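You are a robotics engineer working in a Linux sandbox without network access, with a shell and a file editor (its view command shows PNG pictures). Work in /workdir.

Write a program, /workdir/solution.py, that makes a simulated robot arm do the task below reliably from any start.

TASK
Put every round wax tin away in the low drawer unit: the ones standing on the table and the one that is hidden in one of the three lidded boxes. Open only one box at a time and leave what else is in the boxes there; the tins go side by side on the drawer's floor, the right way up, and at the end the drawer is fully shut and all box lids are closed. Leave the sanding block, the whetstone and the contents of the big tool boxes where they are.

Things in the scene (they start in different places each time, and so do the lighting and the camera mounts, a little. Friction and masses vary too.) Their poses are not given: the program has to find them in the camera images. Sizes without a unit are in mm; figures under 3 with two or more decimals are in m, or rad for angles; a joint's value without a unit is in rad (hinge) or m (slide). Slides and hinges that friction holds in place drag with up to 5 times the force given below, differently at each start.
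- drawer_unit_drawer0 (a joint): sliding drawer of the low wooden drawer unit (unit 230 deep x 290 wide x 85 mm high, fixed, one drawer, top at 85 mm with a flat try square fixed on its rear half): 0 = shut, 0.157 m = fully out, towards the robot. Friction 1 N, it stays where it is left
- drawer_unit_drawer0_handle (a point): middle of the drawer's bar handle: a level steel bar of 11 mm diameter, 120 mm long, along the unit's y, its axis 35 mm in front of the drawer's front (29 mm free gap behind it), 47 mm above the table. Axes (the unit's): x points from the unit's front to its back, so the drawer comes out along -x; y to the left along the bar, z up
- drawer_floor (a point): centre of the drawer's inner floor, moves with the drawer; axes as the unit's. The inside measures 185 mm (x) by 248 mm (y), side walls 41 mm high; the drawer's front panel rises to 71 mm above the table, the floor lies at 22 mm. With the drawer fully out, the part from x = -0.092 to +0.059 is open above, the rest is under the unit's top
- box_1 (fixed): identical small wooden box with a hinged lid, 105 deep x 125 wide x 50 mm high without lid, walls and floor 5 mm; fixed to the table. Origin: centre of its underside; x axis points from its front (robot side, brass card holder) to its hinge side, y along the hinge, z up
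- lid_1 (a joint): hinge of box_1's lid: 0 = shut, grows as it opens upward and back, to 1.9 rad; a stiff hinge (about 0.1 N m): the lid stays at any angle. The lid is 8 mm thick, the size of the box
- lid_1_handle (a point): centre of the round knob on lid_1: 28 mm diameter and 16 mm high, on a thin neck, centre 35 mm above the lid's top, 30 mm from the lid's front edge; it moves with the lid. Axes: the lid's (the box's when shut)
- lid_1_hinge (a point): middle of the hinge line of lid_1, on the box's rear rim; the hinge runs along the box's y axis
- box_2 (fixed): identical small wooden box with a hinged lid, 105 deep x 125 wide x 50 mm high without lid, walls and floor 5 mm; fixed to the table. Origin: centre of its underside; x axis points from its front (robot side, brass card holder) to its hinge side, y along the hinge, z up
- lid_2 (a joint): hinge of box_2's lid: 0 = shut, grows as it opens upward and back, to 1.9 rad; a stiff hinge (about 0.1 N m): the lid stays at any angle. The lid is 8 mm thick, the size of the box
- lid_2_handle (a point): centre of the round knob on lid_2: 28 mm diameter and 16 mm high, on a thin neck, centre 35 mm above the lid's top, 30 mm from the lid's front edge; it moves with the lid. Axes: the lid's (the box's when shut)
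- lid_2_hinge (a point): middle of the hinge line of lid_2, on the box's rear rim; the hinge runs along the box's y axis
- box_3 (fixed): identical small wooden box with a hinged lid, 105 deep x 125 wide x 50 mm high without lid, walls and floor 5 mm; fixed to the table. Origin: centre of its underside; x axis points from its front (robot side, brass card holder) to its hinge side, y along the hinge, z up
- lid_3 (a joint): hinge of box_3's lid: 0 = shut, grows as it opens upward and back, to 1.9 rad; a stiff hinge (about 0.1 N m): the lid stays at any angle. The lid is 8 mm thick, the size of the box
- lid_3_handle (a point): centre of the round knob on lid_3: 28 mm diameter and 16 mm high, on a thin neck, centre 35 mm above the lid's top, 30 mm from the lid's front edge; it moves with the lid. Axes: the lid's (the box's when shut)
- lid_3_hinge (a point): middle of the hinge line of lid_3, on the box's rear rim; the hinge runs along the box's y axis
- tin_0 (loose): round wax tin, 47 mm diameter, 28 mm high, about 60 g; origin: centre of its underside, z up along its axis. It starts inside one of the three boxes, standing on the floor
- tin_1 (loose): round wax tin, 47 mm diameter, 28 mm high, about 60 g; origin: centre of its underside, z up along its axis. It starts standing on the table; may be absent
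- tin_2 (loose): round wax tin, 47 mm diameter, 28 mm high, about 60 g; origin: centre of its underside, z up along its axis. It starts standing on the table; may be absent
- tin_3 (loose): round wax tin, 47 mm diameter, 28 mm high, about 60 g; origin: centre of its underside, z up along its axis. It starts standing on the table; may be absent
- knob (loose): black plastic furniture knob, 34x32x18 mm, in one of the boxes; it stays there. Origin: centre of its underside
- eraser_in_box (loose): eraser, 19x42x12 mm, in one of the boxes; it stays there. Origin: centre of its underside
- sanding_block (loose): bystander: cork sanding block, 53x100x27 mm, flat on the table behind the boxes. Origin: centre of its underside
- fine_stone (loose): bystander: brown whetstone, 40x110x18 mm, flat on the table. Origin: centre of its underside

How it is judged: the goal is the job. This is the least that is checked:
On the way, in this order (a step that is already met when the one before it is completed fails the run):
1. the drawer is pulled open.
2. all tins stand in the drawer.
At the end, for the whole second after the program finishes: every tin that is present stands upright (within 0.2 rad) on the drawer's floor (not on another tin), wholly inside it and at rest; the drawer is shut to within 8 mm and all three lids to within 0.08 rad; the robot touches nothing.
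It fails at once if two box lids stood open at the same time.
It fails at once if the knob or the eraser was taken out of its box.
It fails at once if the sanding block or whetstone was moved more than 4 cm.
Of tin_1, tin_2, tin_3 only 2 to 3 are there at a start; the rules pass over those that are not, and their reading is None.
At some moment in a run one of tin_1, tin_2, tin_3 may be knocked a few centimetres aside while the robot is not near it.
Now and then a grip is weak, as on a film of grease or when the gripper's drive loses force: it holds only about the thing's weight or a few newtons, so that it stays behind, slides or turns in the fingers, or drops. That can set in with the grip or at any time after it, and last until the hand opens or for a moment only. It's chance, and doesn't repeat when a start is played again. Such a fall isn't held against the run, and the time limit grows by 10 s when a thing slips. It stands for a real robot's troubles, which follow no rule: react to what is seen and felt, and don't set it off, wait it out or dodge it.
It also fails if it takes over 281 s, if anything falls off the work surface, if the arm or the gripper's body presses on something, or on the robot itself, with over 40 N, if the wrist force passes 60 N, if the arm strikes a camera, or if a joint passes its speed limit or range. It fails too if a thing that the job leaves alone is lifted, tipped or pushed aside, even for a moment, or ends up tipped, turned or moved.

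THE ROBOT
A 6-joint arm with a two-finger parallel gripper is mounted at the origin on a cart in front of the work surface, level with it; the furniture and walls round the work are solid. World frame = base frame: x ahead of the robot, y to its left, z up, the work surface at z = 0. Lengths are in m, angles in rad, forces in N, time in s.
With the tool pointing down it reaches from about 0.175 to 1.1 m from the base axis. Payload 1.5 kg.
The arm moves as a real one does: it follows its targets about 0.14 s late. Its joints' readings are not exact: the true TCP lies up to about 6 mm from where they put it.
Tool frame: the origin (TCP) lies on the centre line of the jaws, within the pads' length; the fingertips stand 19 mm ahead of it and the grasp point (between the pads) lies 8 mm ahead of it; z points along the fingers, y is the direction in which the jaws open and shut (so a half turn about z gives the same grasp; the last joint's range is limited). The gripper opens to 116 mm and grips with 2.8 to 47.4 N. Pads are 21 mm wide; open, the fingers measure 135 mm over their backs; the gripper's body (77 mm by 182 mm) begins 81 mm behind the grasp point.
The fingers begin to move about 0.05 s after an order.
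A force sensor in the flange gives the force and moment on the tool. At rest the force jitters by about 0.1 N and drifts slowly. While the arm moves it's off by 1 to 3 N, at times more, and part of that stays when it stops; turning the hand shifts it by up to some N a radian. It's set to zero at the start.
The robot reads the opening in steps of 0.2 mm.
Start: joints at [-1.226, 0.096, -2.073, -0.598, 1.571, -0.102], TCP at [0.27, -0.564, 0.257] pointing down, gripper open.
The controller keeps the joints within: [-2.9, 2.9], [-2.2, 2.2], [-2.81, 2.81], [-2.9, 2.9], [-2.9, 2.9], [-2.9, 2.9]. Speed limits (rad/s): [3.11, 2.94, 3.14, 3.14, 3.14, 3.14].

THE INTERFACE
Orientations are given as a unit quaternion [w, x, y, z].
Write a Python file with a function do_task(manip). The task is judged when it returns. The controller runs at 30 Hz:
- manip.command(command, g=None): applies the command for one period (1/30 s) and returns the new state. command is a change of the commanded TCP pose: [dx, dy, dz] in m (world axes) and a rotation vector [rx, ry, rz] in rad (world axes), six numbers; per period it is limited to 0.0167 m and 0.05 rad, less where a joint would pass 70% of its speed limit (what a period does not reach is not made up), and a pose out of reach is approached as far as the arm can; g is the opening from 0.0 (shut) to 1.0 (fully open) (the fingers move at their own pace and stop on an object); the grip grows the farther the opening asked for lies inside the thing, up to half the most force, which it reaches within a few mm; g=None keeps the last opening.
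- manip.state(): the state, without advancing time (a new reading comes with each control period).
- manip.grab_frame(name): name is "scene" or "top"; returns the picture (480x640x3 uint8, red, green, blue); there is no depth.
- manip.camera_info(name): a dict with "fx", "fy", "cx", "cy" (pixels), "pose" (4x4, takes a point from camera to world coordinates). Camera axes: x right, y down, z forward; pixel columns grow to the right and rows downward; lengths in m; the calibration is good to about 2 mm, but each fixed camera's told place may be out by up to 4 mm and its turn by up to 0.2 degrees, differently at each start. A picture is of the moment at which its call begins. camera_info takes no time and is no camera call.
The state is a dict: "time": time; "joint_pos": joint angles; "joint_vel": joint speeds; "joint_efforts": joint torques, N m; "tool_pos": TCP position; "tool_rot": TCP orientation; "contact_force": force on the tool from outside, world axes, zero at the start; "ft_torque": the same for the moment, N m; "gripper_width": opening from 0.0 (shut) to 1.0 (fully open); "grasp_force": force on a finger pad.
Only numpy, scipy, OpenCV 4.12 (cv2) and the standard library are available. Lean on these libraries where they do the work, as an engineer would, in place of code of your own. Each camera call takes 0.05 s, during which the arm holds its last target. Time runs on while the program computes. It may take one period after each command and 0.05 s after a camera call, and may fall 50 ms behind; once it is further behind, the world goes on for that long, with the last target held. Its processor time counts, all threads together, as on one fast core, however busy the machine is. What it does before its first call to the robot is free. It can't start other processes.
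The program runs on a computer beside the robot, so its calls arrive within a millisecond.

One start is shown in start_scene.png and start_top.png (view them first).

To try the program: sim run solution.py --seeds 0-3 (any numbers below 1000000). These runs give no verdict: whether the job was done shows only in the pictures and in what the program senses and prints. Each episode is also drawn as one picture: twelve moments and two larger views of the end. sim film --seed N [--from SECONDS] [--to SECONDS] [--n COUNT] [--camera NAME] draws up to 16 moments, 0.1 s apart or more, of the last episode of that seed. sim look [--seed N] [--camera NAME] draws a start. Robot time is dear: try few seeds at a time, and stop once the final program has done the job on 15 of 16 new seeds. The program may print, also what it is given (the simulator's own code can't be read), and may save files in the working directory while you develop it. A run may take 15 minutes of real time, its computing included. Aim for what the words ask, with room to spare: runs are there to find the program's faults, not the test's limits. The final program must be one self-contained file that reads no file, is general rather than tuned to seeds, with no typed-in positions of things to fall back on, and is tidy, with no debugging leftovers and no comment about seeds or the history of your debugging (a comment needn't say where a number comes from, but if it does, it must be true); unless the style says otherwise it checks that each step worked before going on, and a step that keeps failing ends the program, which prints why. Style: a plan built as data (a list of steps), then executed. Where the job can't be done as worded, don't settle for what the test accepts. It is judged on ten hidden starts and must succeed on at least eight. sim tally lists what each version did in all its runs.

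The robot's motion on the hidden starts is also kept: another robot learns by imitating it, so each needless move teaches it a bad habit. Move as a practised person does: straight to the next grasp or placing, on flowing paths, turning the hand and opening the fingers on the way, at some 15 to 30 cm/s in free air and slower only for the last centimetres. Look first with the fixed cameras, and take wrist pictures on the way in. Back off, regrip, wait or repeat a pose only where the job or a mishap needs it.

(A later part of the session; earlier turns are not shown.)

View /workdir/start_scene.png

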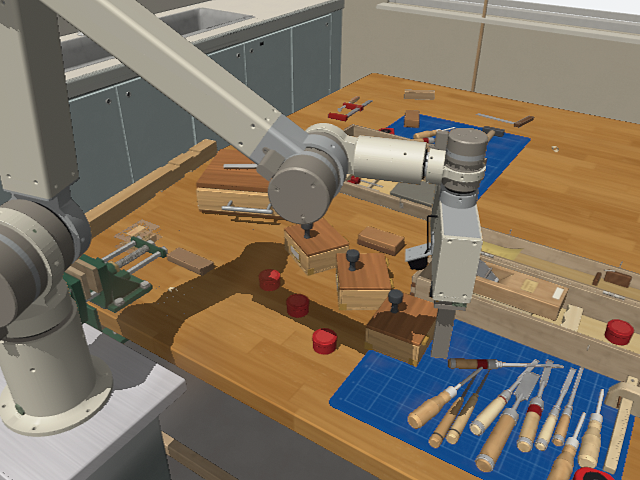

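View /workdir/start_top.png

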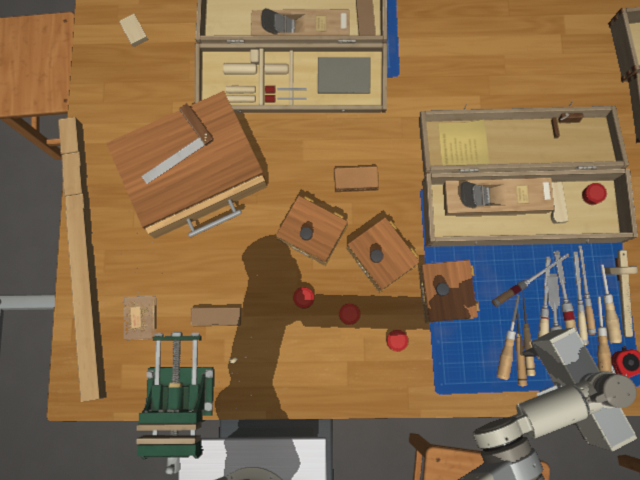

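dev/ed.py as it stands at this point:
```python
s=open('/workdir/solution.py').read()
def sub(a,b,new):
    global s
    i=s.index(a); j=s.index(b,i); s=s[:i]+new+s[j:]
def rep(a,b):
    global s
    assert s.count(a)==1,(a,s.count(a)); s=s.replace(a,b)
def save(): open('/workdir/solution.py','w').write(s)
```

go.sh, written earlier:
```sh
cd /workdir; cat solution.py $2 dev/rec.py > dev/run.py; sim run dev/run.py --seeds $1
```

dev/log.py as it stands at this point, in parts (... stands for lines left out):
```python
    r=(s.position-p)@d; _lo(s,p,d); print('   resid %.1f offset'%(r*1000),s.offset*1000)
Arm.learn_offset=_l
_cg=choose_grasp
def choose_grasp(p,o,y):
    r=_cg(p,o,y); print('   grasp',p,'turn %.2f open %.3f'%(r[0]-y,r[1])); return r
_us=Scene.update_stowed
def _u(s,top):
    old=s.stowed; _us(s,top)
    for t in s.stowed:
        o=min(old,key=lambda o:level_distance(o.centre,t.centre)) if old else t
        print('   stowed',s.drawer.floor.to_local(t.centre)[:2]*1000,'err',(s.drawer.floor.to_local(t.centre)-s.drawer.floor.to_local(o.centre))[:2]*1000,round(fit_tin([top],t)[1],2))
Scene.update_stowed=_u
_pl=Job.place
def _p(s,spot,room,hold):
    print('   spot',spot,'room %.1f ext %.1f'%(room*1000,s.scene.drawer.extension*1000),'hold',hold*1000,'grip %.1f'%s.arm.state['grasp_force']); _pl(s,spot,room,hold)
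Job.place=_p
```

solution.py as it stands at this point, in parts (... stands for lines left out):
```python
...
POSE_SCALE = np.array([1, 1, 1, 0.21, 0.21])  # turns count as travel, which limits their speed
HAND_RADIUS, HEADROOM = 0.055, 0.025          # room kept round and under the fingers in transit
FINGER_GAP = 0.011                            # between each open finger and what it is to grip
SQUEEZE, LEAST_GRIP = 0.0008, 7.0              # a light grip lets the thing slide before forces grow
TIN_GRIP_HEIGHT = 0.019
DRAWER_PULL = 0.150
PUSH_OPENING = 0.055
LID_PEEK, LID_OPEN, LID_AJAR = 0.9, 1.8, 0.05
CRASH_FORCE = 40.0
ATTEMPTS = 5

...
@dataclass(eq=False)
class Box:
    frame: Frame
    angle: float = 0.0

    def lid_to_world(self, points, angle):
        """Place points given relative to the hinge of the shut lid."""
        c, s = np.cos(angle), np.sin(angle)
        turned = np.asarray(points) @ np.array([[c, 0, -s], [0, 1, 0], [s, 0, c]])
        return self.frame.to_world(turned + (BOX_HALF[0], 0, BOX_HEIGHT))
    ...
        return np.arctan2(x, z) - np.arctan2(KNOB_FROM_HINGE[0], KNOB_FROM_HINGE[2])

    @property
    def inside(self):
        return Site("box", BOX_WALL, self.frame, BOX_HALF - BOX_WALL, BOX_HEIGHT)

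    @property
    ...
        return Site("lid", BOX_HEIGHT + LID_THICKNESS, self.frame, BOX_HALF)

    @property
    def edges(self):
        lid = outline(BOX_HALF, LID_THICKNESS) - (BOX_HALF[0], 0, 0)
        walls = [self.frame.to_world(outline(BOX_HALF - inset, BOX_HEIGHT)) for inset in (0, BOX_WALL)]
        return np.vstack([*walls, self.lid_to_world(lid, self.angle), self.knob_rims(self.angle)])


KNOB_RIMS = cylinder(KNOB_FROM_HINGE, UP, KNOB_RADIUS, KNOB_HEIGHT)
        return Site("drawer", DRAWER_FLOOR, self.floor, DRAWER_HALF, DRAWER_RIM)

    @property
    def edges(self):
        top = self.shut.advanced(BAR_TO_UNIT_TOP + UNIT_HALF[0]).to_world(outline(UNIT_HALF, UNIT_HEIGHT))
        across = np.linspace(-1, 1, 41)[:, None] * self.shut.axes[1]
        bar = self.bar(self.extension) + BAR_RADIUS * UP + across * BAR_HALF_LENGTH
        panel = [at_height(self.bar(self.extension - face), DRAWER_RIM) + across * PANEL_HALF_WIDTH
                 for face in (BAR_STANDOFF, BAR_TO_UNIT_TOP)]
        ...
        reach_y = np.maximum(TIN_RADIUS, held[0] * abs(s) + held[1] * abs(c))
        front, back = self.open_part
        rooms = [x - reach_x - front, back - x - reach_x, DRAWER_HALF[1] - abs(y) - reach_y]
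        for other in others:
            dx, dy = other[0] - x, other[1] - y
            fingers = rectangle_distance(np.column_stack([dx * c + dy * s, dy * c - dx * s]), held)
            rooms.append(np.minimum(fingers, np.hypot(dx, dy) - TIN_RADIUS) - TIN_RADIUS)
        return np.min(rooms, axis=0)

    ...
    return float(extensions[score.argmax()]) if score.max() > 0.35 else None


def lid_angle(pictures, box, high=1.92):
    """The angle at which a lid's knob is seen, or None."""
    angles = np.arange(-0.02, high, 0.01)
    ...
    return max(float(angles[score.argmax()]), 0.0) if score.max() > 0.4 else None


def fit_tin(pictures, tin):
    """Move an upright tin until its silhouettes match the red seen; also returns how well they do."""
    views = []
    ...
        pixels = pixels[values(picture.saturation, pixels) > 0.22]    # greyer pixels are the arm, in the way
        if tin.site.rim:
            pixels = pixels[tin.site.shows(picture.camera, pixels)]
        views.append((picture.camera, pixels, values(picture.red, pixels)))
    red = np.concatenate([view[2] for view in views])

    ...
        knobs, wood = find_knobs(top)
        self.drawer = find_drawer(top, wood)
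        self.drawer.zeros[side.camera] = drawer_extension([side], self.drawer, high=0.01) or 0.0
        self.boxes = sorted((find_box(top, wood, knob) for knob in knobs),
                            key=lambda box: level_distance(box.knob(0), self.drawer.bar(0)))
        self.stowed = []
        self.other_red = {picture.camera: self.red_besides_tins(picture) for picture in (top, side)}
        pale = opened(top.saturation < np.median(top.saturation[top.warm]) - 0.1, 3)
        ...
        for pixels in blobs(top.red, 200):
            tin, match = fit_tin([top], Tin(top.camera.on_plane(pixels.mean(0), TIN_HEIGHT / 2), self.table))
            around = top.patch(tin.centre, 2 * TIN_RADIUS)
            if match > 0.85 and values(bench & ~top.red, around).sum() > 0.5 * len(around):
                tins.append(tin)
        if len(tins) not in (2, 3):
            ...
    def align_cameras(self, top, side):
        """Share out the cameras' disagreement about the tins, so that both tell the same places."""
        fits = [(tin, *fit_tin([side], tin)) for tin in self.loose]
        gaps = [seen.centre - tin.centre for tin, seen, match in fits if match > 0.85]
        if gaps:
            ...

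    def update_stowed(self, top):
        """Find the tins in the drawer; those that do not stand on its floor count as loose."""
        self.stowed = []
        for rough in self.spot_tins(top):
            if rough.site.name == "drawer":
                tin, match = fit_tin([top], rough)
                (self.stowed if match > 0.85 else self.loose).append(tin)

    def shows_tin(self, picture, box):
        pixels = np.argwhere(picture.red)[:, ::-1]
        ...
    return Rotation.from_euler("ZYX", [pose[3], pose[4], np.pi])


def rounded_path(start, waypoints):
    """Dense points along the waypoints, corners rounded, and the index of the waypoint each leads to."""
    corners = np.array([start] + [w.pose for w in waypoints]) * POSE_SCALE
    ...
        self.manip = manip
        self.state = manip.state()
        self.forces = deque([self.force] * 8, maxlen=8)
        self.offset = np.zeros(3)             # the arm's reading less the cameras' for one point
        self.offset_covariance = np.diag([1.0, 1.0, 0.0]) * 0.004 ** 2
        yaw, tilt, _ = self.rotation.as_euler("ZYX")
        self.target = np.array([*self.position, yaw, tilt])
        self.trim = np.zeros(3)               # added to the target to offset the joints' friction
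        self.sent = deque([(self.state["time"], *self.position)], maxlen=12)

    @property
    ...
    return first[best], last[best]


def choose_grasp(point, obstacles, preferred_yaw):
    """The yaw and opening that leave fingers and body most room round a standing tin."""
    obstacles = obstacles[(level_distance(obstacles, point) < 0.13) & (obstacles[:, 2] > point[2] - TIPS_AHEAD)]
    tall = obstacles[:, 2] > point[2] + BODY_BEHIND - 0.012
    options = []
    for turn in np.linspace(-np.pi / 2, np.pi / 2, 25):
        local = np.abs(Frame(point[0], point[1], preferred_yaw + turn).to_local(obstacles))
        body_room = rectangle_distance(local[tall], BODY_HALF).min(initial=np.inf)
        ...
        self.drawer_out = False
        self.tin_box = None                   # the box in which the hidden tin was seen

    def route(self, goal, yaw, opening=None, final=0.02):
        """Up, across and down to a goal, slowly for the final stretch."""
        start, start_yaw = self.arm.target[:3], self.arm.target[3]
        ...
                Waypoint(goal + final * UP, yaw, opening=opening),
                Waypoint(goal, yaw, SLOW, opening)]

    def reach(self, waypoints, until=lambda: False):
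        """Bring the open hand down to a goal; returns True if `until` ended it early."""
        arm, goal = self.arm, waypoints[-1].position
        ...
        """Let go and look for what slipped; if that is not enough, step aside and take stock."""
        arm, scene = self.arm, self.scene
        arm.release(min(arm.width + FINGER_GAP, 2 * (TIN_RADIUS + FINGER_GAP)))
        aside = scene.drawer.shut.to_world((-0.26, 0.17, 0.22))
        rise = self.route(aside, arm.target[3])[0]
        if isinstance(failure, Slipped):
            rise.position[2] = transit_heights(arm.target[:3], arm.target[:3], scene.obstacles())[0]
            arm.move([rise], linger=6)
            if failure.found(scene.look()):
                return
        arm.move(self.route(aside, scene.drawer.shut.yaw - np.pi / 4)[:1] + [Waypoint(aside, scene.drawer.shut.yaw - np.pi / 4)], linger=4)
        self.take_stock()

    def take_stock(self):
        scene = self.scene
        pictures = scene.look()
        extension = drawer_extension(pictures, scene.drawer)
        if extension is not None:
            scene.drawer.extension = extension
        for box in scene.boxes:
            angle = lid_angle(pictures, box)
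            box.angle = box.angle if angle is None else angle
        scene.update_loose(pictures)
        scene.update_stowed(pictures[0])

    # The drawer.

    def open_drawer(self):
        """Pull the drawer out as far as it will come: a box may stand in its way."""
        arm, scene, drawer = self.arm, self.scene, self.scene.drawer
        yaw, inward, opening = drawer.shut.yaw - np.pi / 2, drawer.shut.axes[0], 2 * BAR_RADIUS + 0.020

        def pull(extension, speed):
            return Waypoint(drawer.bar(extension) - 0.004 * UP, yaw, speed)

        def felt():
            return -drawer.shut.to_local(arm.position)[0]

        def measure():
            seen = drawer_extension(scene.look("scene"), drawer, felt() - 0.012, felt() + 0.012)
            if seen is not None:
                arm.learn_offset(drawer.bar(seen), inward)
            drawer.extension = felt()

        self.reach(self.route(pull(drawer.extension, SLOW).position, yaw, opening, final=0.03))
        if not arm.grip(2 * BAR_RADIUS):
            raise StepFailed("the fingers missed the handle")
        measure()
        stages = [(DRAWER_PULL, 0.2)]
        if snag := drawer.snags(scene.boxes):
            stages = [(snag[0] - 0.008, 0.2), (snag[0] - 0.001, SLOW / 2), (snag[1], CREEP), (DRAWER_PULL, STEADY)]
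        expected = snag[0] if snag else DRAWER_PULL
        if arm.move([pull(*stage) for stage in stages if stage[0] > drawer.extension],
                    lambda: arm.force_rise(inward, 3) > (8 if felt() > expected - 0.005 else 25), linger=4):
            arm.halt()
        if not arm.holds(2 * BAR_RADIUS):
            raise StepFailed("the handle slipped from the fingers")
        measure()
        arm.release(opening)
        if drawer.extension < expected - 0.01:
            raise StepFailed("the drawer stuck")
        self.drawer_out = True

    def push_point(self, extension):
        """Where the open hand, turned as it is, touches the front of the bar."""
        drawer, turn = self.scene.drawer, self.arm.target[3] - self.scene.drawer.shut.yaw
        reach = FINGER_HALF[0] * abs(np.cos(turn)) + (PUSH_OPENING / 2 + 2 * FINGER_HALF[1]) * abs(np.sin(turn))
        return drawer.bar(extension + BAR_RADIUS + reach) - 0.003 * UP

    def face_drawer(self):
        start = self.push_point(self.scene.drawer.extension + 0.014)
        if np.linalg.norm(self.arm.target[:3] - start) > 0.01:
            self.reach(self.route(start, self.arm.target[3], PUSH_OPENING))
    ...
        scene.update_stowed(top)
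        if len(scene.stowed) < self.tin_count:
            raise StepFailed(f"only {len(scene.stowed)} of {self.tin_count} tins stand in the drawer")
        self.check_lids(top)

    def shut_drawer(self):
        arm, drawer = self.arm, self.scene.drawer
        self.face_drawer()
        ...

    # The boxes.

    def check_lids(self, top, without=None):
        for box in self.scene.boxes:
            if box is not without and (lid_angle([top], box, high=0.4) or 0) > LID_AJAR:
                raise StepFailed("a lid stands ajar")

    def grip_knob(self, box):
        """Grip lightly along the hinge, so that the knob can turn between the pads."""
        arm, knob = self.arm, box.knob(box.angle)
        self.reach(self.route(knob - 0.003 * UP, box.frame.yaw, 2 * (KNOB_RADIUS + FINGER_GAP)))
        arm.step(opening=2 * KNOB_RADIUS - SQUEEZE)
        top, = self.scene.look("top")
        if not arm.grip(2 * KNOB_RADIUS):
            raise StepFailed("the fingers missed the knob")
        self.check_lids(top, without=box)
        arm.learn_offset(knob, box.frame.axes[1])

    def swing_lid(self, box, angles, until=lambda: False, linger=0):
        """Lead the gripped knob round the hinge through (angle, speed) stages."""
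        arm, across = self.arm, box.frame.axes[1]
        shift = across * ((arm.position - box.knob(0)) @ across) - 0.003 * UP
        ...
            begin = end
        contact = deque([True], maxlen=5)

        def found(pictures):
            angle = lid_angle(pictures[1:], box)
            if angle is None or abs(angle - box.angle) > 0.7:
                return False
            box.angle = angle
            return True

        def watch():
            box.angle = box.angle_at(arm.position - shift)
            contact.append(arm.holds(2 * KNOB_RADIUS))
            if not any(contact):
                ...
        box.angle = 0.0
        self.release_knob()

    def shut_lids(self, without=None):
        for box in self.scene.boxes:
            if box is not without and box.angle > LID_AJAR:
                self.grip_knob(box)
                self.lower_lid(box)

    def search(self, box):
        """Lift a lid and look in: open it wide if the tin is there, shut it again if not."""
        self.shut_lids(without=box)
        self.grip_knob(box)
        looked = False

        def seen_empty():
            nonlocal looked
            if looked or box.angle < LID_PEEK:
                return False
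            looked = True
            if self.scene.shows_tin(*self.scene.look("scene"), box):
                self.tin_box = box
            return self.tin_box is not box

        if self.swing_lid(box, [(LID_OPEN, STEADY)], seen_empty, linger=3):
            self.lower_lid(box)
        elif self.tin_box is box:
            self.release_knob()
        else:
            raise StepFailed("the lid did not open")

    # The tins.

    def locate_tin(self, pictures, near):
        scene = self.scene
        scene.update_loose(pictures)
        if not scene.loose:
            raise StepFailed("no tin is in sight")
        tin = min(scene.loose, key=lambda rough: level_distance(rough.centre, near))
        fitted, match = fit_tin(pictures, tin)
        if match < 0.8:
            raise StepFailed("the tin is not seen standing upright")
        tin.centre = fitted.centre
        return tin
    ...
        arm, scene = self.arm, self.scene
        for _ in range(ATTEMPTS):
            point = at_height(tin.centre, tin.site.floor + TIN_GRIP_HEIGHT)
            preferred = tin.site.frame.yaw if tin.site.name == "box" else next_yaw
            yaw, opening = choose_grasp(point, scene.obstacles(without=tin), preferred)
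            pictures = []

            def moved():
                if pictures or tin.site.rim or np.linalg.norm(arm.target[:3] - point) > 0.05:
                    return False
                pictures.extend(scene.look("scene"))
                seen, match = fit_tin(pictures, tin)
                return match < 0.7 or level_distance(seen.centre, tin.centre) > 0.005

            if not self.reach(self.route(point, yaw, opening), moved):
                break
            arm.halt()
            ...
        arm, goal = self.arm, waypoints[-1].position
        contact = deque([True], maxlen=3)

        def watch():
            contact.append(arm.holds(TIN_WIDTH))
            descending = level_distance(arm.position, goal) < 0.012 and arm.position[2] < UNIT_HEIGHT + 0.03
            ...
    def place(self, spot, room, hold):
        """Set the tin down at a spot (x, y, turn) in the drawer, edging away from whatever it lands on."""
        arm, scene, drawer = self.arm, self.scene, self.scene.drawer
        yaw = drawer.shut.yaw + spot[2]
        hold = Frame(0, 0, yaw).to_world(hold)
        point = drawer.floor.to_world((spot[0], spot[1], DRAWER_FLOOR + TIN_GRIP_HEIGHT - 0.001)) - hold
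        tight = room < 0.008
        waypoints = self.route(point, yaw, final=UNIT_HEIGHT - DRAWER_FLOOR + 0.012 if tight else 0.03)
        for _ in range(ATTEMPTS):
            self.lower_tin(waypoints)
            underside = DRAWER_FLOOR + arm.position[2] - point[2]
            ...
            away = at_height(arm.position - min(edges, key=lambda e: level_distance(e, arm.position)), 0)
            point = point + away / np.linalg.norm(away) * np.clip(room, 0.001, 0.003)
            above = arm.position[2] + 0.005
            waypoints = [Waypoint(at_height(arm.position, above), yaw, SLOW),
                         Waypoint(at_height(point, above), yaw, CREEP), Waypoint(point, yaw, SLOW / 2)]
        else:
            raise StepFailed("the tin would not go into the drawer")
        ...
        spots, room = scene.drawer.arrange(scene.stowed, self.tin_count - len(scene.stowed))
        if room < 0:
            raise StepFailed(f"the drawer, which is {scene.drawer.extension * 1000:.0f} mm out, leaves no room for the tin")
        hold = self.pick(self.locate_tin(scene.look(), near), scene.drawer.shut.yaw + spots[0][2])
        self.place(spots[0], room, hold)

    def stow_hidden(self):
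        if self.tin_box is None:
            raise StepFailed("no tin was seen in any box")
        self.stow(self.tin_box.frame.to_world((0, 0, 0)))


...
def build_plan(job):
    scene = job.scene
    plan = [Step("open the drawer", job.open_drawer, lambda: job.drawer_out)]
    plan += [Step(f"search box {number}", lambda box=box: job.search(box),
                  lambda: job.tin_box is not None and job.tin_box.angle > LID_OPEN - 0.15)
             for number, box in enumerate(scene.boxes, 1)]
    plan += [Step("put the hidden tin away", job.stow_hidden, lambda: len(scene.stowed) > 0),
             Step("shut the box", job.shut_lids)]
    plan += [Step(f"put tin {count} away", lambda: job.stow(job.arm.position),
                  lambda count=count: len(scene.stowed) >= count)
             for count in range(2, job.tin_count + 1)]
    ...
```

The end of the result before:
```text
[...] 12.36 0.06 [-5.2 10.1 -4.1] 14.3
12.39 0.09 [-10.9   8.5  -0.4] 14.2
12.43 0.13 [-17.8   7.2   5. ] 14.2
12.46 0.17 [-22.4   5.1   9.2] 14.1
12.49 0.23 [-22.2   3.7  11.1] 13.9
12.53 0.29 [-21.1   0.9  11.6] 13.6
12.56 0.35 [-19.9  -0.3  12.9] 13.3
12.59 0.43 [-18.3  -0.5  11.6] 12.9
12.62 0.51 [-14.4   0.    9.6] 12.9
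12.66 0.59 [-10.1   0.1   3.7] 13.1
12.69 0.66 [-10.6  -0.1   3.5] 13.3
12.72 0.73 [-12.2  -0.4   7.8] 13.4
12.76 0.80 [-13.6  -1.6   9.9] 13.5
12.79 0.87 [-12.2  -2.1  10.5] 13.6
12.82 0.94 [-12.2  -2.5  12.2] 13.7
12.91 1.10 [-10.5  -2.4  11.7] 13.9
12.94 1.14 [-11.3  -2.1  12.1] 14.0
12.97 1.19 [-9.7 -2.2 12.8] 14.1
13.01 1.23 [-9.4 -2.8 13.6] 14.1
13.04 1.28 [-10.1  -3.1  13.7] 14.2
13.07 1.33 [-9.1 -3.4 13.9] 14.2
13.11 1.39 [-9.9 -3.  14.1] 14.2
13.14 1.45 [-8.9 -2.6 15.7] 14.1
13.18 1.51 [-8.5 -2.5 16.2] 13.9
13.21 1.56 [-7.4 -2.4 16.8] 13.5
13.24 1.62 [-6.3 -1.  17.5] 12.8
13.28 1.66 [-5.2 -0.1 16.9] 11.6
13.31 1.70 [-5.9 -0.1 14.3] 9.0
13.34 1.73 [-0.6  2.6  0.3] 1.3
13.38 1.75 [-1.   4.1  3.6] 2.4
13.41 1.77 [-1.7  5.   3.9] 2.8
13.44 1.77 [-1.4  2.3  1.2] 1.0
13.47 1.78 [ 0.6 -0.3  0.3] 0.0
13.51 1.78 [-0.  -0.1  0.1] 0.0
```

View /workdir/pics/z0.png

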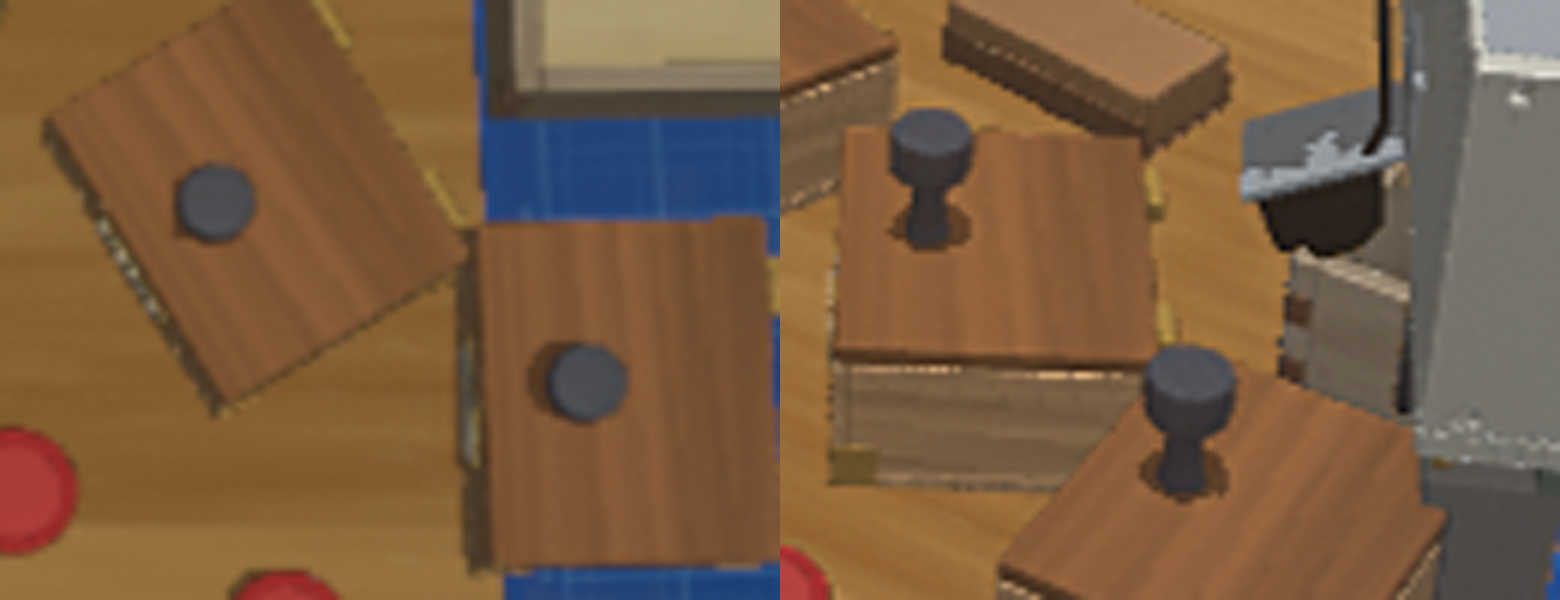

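```bash
cd /workdir/dev; python3 - <<'E'
from ed import *
rep("SQUEEZE, LEAST_GRIP = 0.0008, 7.0              #","SQUEEZE, LEAST_GRIP = 0.001, 7.0              #")
rep("LID_PEEK, LID_OPEN, LID_AJAR = 0.9, 1.8, 0.05","LID_AJAR, LID_PEEK, LID_ENOUGH, LID_CROWDED, LID_WIDE = 0.05, 0.9, 1.05, 1.3, 1.8")
rep("LAGS = np","USUAL_OFFSET = np.array([0.0015, -0.003, 0.0])  # the arm's reading less the cameras', as found in trials\nLAGS = np")
rep('''    angle: float = 0.0

''','''    angle: float = 0.0
    crowded: bool = False                     # opened wide, its lid would run into the next box
    searched: bool = False

''')
rep('''    @property
    def inside(self):''','''    def is_crowded_by(self, other):
        behind = self.frame.advanced(BOX_HALF[0]).to_local(other.frame.to_world(outline(BOX_HALF, 0)))
        return rectangle_distance(behind - (0.005, 0, 0), np.array([0.005, BOX_HALF[1]])).min() < 0.0015

    def tilt_to_reach(self, point):
        """The hand's lean, towards the front, that keeps its body off the lid."""
        x, _, z = self.frame.to_local(self.lid_to_world((-2 * BOX_HALF[0], 0, 0), self.angle)) - self.frame.to_local(point)
        return min(0.0, np.arctan2(x, z) - np.arcsin((BODY_HALF[0] + 0.008) / np.hypot(x, z)))

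    @property
    def inside(self):''')
sub("def lid_angle(","def fit_tin",'''def lid_angle(pictures, box, within):
    """The angle, near the one last known, at which a lid's knob is seen, or None."""
    angles = np.arange(max(box.angle - within, -0.02), min(box.angle + within, 1.92), 0.01)
    rims = np.array([box.knob_rims(angle) for angle in angles])
    normals, score = CIRCLE[:, :2], 0
    for picture in pictures:
        corners = picture.camera.project(rims)
        border = np.take_along_axis(corners, (corners @ normals.T).argmax(1)[..., None], 1)
        inner, outer = (picture.sample(picture.grey, border + s * 1.3 * normals) for s in (-1, 1))
        score = score + np.maximum((inner - outer).mean(-1) - 0.15, 0)
    return max(float(angles[score.argmax()]), 0.0) if score.max() > 0.27 else None


''')
rep('''def fit_tin(pictures, tin):''','''def fit_tin(pictures, tin, others=()):''')
rep('''        views.append(''','''        for other in others:
            if other is not tin and level_distance(other.centre, tin.centre) < 4 * TIN_RADIUS:
                pixels = pixels[picture.camera.outside(other.rims, pixels) > 1]
        views.append(''')
sub("        self.boxes = sorted(","        self.stowed = []",'''        self.boxes = [find_box(top, wood, knob) for knob in knobs]
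        for box in self.boxes:
            box.crowded = any(box.is_crowded_by(other) for other in self.boxes if other is not box)
''')
rep('''        for rough in self.spot_tins(top):
            if rough.site.name == "drawer":
                tin, match = fit_tin([top], rough)
                (self.stowed if match > 0.85 else self.loose).append(tin)
''','''        spotted = [tin for tin in self.spot_tins(top) if tin.site.name == "drawer"]
        for rough in spotted:
            tin, match = fit_tin([top], rough, spotted)
            (self.stowed if match > GOOD_MATCH else self.loose).append(tin)

    def update_lids(self, pictures, within=0.5):
        """Measure the lids' angles; returns the boxes whose knobs were seen."""
        angles = {box: lid_angle(pictures, box, within) for box in self.boxes}
        seen = [box for box, angle in angles.items() if angle is not None]
        for box in seen:
            box.angle = angles[box]
        return seen
''')
s_=open('/workdir/solution.py').read()
import ed
ed.s=ed.s.replace("match > 0.85","match > GOOD_MATCH")
rep("CRASH_FORCE =","GOOD_MATCH = 0.88                             # overlap of a tin's silhouette with the red seen\nCRASH_FORCE =")
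rep("        self.offset = np.zeros(3)             # the arm's reading less the cameras' for one point\n","        self.offset = USUAL_OFFSET.copy()\n")
rep("deque([(self.state[\"time\"], *self.position)]","deque([(self.state[\"time\"], *(self.position + self.offset))]")
rep("np.diag([1.0, 1.0, 0.0]) * 0.004 ** 2","np.diag([1.0, 1.0, 0.0]) * 0.003 ** 2")
rep('''def rounded_path(''','''def along_hand(pose, z):
    """The point at height z on the hand's axis."""
    axis = tool_rotation(pose).apply(UP)
    return pose[:3] + axis * (z - pose[2]) / axis[2]


def rounded_path(''')
sub("    def route(","    def reach(",'''    def route(self, point, yaw, opening=None, tilt=0.0, final=0.02):
        """Up, across and down to a point, slowly for the final stretch."""
        start, goal = self.arm.target, Waypoint(point, yaw, SLOW, opening, tilt)
        first, last = transit_heights(start[:3], point, self.scene.obstacles())
        return [Waypoint(along_hand(start, first), start[3], tilt=start[4]),
                Waypoint(along_hand(goal.pose, last), yaw, FAST, opening, tilt),
                Waypoint(along_hand(goal.pose, min(point[2] + final, last - 0.005)), yaw, FAST, opening, tilt),
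                goal]

''')
sub("        aside = scene.drawer","    # The drawer.",'''        if isinstance(failure, Slipped):
            arm.move(self.route(arm.target[:3], arm.target[3])[:1], linger=6)
            if failure.found(scene.look()):
                return
        aside = scene.drawer.shut.to_world((-0.26, 0.17, 0.15))
        arm.move(self.route(aside, scene.drawer.shut.yaw - np.pi / 4)[:2], linger=4)
        pictures = scene.look()
        extension = drawer_extension(pictures, scene.drawer)
        if extension is not None:
            scene.drawer.extension = extension
        scene.update_lids(pictures, within=np.pi)
        scene.update_loose(pictures)
        scene.update_stowed(pictures[0])

''')
sub("    def open_drawer(","    def push_point",'''    def open_drawer(self):
        """Pull the drawer out as far as it will come: a box may stand in its way."""
        arm, scene, drawer = self.arm, self.scene, self.scene.drawer
        yaw, inward, width = drawer.shut.yaw - np.pi / 2, drawer.shut.axes[0], 2 * BAR_RADIUS
        start, snag = drawer.extension, drawer.snags(scene.boxes)
        expected, stages = DRAWER_PULL, [(DRAWER_PULL, 0.2)]
        if snag:
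            expected = snag[0]
            stages = [(snag[0] - 0.008, 0.2), (snag[0] - 0.001, SLOW / 2), (snag[1], CREEP), (DRAWER_PULL, STEADY)]
        sighted = False

        def felt():
            return -drawer.shut.to_local(arm.position)[0]

        def sight_bar():
            if not arm.holds(width):
                raise StepFailed("the handle is not in the fingers")
            seen = drawer_extension(scene.look("scene"), drawer, felt() - 0.012, felt() + 0.012)
            if seen is not None:
                arm.learn_offset(drawer.bar(seen), inward)

        def stopped():
            nonlocal sighted
            drawer.extension = felt()
            if not sighted and felt() > start + 0.02:
                sighted = True
                sight_bar()
            return arm.force_rise(inward, 3) > (8 if felt() > expected - 0.005 else 25)

        # The fingers close while the pull begins, so they never press the drawer against its stop.
        self.reach(self.route(drawer.bar(start + 0.001) - 0.004 * UP, yaw, width + 2 * FINGER_GAP, final=0.03))
        for _ in range(3):
            arm.step(opening=width - SQUEEZE)
        pull = [Waypoint(drawer.bar(end) - 0.004 * UP, yaw, speed) for end, speed in stages if end > start]
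        if arm.move(pull, stopped, linger=4):
            arm.halt()
        sight_bar()
        drawer.extension = felt()
        arm.release(width + 2 * FINGER_GAP)
        if drawer.extension < expected - 0.01:
            raise StepFailed("the drawer stuck")
        self.drawer_out = True

''')
rep('''        self.check_lids(top)

    def shut_drawer''','''        scene.update_lids([top])
        if any(box.angle > LID_AJAR for box in scene.boxes):
            raise StepFailed("a lid stands ajar")

    def shut_drawer''')
sub("    def check_lids(","    def swing_lid",'''    def grip_knob(self, box):
        """Grip lightly along the hinge, so that the knob can turn between the pads; returns a top view."""
        arm, knob = self.arm, box.knob(box.angle)
        self.reach(self.route(knob - 0.003 * UP, box.frame.yaw, 2 * (KNOB_RADIUS + FINGER_GAP)))
        arm.step(opening=2 * KNOB_RADIUS - SQUEEZE)
        top, = self.scene.look("top")
        if not arm.grip(2 * KNOB_RADIUS):
            raise StepFailed("the fingers missed the knob")
        if box.angle < LID_AJAR:
            arm.learn_offset(knob, box.frame.axes[1])
        return top

''')
sub("        def found(pictures):","        def watch():\n            box.angle",'''        def found(pictures):
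            return box in self.scene.update_lids(pictures)

''')
sub("    def shut_lids(","    # The tins.",'''    def shut_lids(self, without=None):
        for box in sorted(self.scene.boxes, key=lambda box: -box.angle):
            if box is not without and box.angle > LID_AJAR:
                self.grip_knob(box)
                self.lower_lid(box)

    def search(self, box):
        """Lift a lid and look in: open it further if the tin is there, shut it again if not."""
        scene = self.scene
        if box.searched and self.tin_box is not box:
            return self.shut_lids()
        self.shut_lids(without=box)
        top = self.grip_knob(box)
        if any((lid_angle([top], other, 0.4) or 0) > LID_AJAR for other in scene.boxes if other is not box):
            raise StepFailed("another lid stands ajar")

        def seen_empty():
            if box.searched or box.angle < LID_PEEK:
                return False
            box.searched = True
            if scene.shows_tin(*scene.look("scene"), box):
                self.tin_box = box
            return self.tin_box is not box

        if self.swing_lid(box, [(LID_CROWDED if box.crowded else LID_WIDE, STEADY)], seen_empty, linger=3):
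            self.lower_lid(box)
        elif self.tin_box is box:
            self.release_knob()
        else:
            raise StepFailed("the lid did not open")

    def shut_box(self):
        pictures = self.scene.look()
        self.scene.update_lids(pictures)
        if self.tin_box.angle > LID_PEEK and self.scene.shows_tin(pictures[1], self.tin_box):
            self.stow_hidden()
        self.shut_lids()

''')
rep("fitted, match = fit_tin(pictures, tin)","fitted, match = fit_tin(pictures, tin, scene.loose + scene.stowed)")
rep("seen, match = fit_tin(pictures, tin)","seen, match = fit_tin(pictures, tin, scene.loose)")
sub('''            preferred = tin.site''','''            pictures = []''','''            box = next((box for box in scene.boxes if box.inside.covers(point) and tin.site.rim), None)
            if box:
                yaw, tilt = box.frame.yaw, box.tilt_to_reach(point)
                _, opening = choose_grasp(point, box.walls, yaw, turns=[0.0])
            else:
                tilt = 0.0
                yaw, opening = choose_grasp(point, scene.obstacles(without=tin), next_yaw)
''')
rep("self.route(point, yaw, opening), moved","self.route(point, yaw, opening, tilt), moved")
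rep("def choose_grasp(point, obstacles, preferred_yaw):","def choose_grasp(point, obstacles, preferred_yaw, turns=np.linspace(-np.pi / 2, np.pi / 2, 25)):")
rep("for turn in np.linspace(-np.pi / 2, np.pi / 2, 25):","for turn in turns:")
rep('''    @property
    def edges(self):
        lid = outline(BOX_HALF, LID_THICKNESS) - (BOX_HALF[0], 0, 0)
        walls = [self.frame.to_world(outline(BOX_HALF - inset, BOX_HEIGHT)) for inset in (0, BOX_WALL)]
        return np.vstack([*walls, ''','''    @property
    def walls(self):
        return self.frame.to_world(np.vstack([outline(BOX_HALF - inset, BOX_HEIGHT) for inset in (0, BOX_WALL)]))

    @property
    def edges(self):
        lid = outline(BOX_HALF, LID_THICKNESS) - (BOX_HALF[0], 0, 0)
        return np.vstack([self.walls, ''')
rep("        yaw = drawer.shut.yaw + spot[2]\n","        yaw, tilt = drawer.shut.yaw + spot[2], arm.target[4]\n")
rep("self.route(point, yaw, final=UNIT_HEIGHT - DRAWER_FLOOR + 0.012 if tight else 0.03)\n","self.route(point, yaw, tilt=tilt, final=UNIT_HEIGHT - DRAWER_FLOOR + 0.012 if tight else 0.03)\n        for waypoint in waypoints[1:]:\n            waypoint.position = at_height(point, waypoint.position[2])\n")
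rep('''[Waypoint(at_height(arm.position, above), yaw, SLOW),
                         Waypoint(at_height(point, above), yaw, CREEP), Waypoint(point, yaw, SLOW / 2)]''','''[Waypoint(position, yaw, speed, tilt=tilt) for position, speed in
                         ((at_height(arm.position, above), SLOW), (at_height(point, above), CREEP), (point, SLOW / 2))]''')
rep('''        hold = self.pick(self.locate_tin(scene.look(), near), scene''','''        pictures = scene.look()
        scene.update_lids(pictures)
        hold = self.pick(self.locate_tin(pictures, near), scene''')
rep('''        self.stow(self.tin_box.frame''','''        if self.tin_box.angle < LID_ENOUGH:
            self.search(self.tin_box)
        self.stow(self.tin_box.frame''')
sub("    plan += [Step(f\"search box","    plan += [Step(f\"put tin",'''    boxes = sorted(scene.boxes, key=lambda box: (box.crowded, level_distance(box.knob(0), scene.drawer.bar(0))))
    plan += [Step(f"search box {number}", lambda box=box: job.search(box), lambda: job.tin_box is not None)
             for number, box in enumerate(boxes, 1)]
    plan += [Step("put the hidden tin away", job.stow_hidden, lambda: len(scene.stowed) > 0),
             Step("shut the box", job.shut_box)]
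''')
save()
s=open('log.py').read()
s=s.replace("def choose_grasp(p,o,y):\n    r=_cg(p,o,y)","def choose_grasp(p,o,y,**k):\n    r=_cg(p,o,y,**k)").replace("fit_tin([top],t)","fit_tin([top],t,s.stowed)").replace("'grip %.1f'%s.arm.state['grasp_force']","'grip %.1f tilt %.2f'%(s.arm.state['grasp_force'],s.arm.target[4])")
s+='''_ul=Scene.update_lids
def _ul2(s,p,within=0.5):
    a=[b.angle for b in s.boxes]; r=_ul(s,p,within)
    if max(a+[b.angle for b in s.boxes])>0.025: print('   lids',[(round(float(x),2),round(b.angle,2) if b in r else None,'crowded'*b.crowded) for x,b in zip(a,s.boxes)])
    return r
Scene.update_lids=_ul2
'''
open('log.py','w').write(s)
E
cd ..; for s in 127 121 150; do bash dev/go.sh $s-$s dev/log.py; done
```

```text
seed 127: ran (68.38 s, 0.06 s of it while the program computed)
  peaks (forces smoothed over 0.04 s; joint_speed as a share of its limit): {'wrist_N': 31.61, 'joint_speed': 0.38}
  printed:
      0.00 /workdir/data/s87980.pkl
      4.16    resid 1.5 offset [ 2.73  -2.444  0.   ]
      5.31    resid 1.0 offset [ 3.422 -2.131  0.   ]
      5.49 open the drawer: done
      7.74    resid -0.3 offset [ 3.488 -2.47   0.   ]
      9.79 search box 1: done
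     12.44    resid -0.7 offset [ 2.893 -2.293  0.   ]
     14.46 search box 2: done
     16.38    resid 0.1 offset [ 2.942 -2.239  0.   ]
     17.56 search box 3: done
     17.56    lids [(0.0, 0.01, ''), (1.24, None, 'crowded'), (0.0, 0.1, '')]
     17.56    grasp [ 0.531 -0.298  0.024] turn 0.00 open 0.069
     20.06    spot [-0.056  0.084 -0.785] room 5.5 ext 78.8 hold [-0.552 -0.    -1.26 ] grip 8.7 tilt -0.19
     24.02 put the hidden tin away: done
     24.02    lids [(0.01, 0.01, ''), (1.24, 1.25, 'crowded'), (0.1, 0.11, '')]
     31.26 shut the box: done
     31.26    grasp [ 0.411 -0.255  0.019] turn -1.44 open 0.069
     33.54    spot [-0.056  0.028 -0.785] room 5.5 ext 78.8 hold [2.037 0.    0.185] grip 7.8 tilt 0.00
     37.31 put tin 2 away: done
     37.31    lids [(0.01, 0.01, ''), (0.0, 0.0, 'crowded'), (0.0, 0.09, '')]
     37.31    grasp [ 0.438 -0.109  0.019] turn 0.00 open 0.069
     39.89    spot [-0.056 -0.028 -0.785] room 5.5 ext 78.8 hold [ 1.094  0.    -0.46 ] grip 10.9 tilt 0.00
     42.73 put tin 3 away: done
     42.73    lids [(0.01, 0.01, ''), (0.0, 0.0, 'crowded'), (0.09, 0.09, '')]
     42.73    grasp [ 0.425 -0.212  0.019] turn 0.00 open 0.069
     45.81    spot [-0.056 -0.084 -0.785] room 5.5 ext 78.8 hold [-1.004  0.    -1.13 ] grip 9.8 tilt 0.00
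     49.04 put tin 4 away: done
     55.26    stowed [-56.053 -83.835] err [-0.404 -0.351] 0.99
     55.26    stowed [-55.975 -28.361] err [-0.323 -1.017] 0.96
     55.26    stowed [-54.992  27.628] err [ 0.881 -1.317] 0.99
     55.26    stowed [-55.162  83.689] err [-0.491 -0.418] 0.98
     55.26    lids [(0.01, 0.01, ''), (0.0, 0.0, 'crowded'), (0.0, 0.07, '')]
     55.26 inspect the work: attempt 1 failed, a lid stands ajar
     57.24    lids [(0.01, 0.01, ''), (0.0, 0.0, 'crowded'), (0.07, 0.07, '')]
     57.24    stowed [-57.852 -83.857] err [-0.029 -0.022] 0.98
     57.24    stowed [-56.634 -28.654] err [ 1.11  -0.293] 0.98
     57.24    stowed [-56.674  27.625] err [ 0.086 -0.003] 0.99
     57.24    stowed [-57.054  83.627] err [-0.123 -0.062] 0.97
     63.73    stowed [-57.924 -83.834] err [-0.073  0.023] 0.98
     63.73    stowed [-58.417 -28.102] err [-1.783  0.551] 0.96
     63.73    stowed [-56.849  27.615] err [-0.174 -0.01 ] 0.99
     63.73    stowed [-57.054  83.627] err [0. 0.] 0.97
     63.73 inspect the work: done
     66.88 shut the drawer: done
     66.88 all tins are put away
seed 127 drawn, picture: /workdir/pics/film_28_127.png
1 run
seed 121: ran (53.88 s, 0.17 s of it while the program computed)
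  peaks (forces smoothed over 0.04 s; joint_speed as a share of its limit): {'wrist_N': 33.65, 'joint_speed': 0.37}
  printed:
      0.00 /workdir/data/s08438.pkl
      4.33    resid 4.5 offset [ 5.3   -1.599  0.   ]
      5.75    resid 0.5 offset [ 5.656 -1.467  0.   ]
      5.93 open the drawer: done
      8.25    resid -0.0 offset [ 5.662 -1.516  0.   ]
     10.30 search box 1: done
     12.92    resid -2.7 offset [ 3.301 -0.806  0.   ]
     14.93 search box 2: done
     16.85    resid -0.2 offset [ 3.183 -0.97   0.   ]
     18.03 search box 3: done
     18.03    lids [(0.0, 0.01, ''), (1.26, None, 'crowded'), (0.0, 0.04, '')]
     18.03    grasp [ 0.53  -0.306  0.024] turn 0.00 open 0.069
     20.37    spot [-0.053  0.086 -0.785] room 7.1 ext 85.1 hold [-0.44   0.    -1.173] grip 11.1 tilt -0.22
     24.37 put the hidden tin away: done
     24.37    lids [(0.01, 0.01, ''), (1.26, 1.28, 'crowded'), (0.04, 0.05, '')]
     29.18 shut the box: done
     29.18    lids [(0.01, 0.01, ''), (0.0, 0.05, 'crowded'), (0.05, 0.04, '')]
     29.18    grasp [ 0.424 -0.215  0.019] turn 0.00 open 0.069
     31.63    spot [-0.053  0.029 -0.785] room 7.1 ext 85.1 hold [-0.213 -0.    -1.136] grip 9.9 tilt 0.00
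     34.90 put tin 2 away: done
     34.90    lids [(0.01, 0.01, ''), (0.05, 0.01, 'crowded'), (0.04, 0.04, '')]
     34.90    grasp [ 0.456 -0.103  0.019] turn 0.00 open 0.069
     37.65    spot [-0.053 -0.029 -0.785] room 7.1 ext 85.1 hold [ 0.148  0.    -0.956] grip 7.1 tilt 0.00
     40.48 put tin 3 away: done
     40.48    lids [(0.01, 0.01, ''), (0.01, 0.01, 'crowded'), (0.04, 0.04, '')]
     40.48    grasp [ 0.344 -0.31   0.019] turn 0.00 open 0.069
     43.70    spot [-0.053 -0.086 -0.785] room 7.4 ext 85.1 hold [ 0.981 -0.    -0.478] grip 9.4 tilt 0.00
     47.43 put tin 4 away: done
     49.17    stowed [-52.789 -86.22 ] err [-0.687 -1.286] 0.98
     49.17    stowed [-53.831 -30.286] err [-0.601 -2.547] 0.98
     49.17    stowed [-53.369  27.061] err [-1.005 -1.73 ] 0.97
     49.17    stowed [-56.534  84.662] err [-2.161 -1.724] 0.96
     49.17    lids [(0.01, 0.01, ''), (0.01, 0.01, 'crowded'), (0.04, 0.04, '')]
     49.17 inspect the work: done
     52.38 shut the drawer: done
     52.38 all tins are put away
seed 121 drawn, picture: /workdir/pics/film_29_121.png
1 run
seed 150: stopped at 5.10 s: the force at the wrist passed 60 N (5.1 s, 0.15 s of it while the program computed)
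  peaks (forces smoothed over 0.04 s; joint_speed as a share of its limit): {'wrist_N': 61.02, 'joint_speed': 0.2}
  printed:
      0.00 /workdir/data/s90081.pkl
      4.42    resid 1.5 offset [ 2.787 -2.593  0.   ]
seed 150 drawn, picture: /workdir/pics/film_30_150.png
1 run
```

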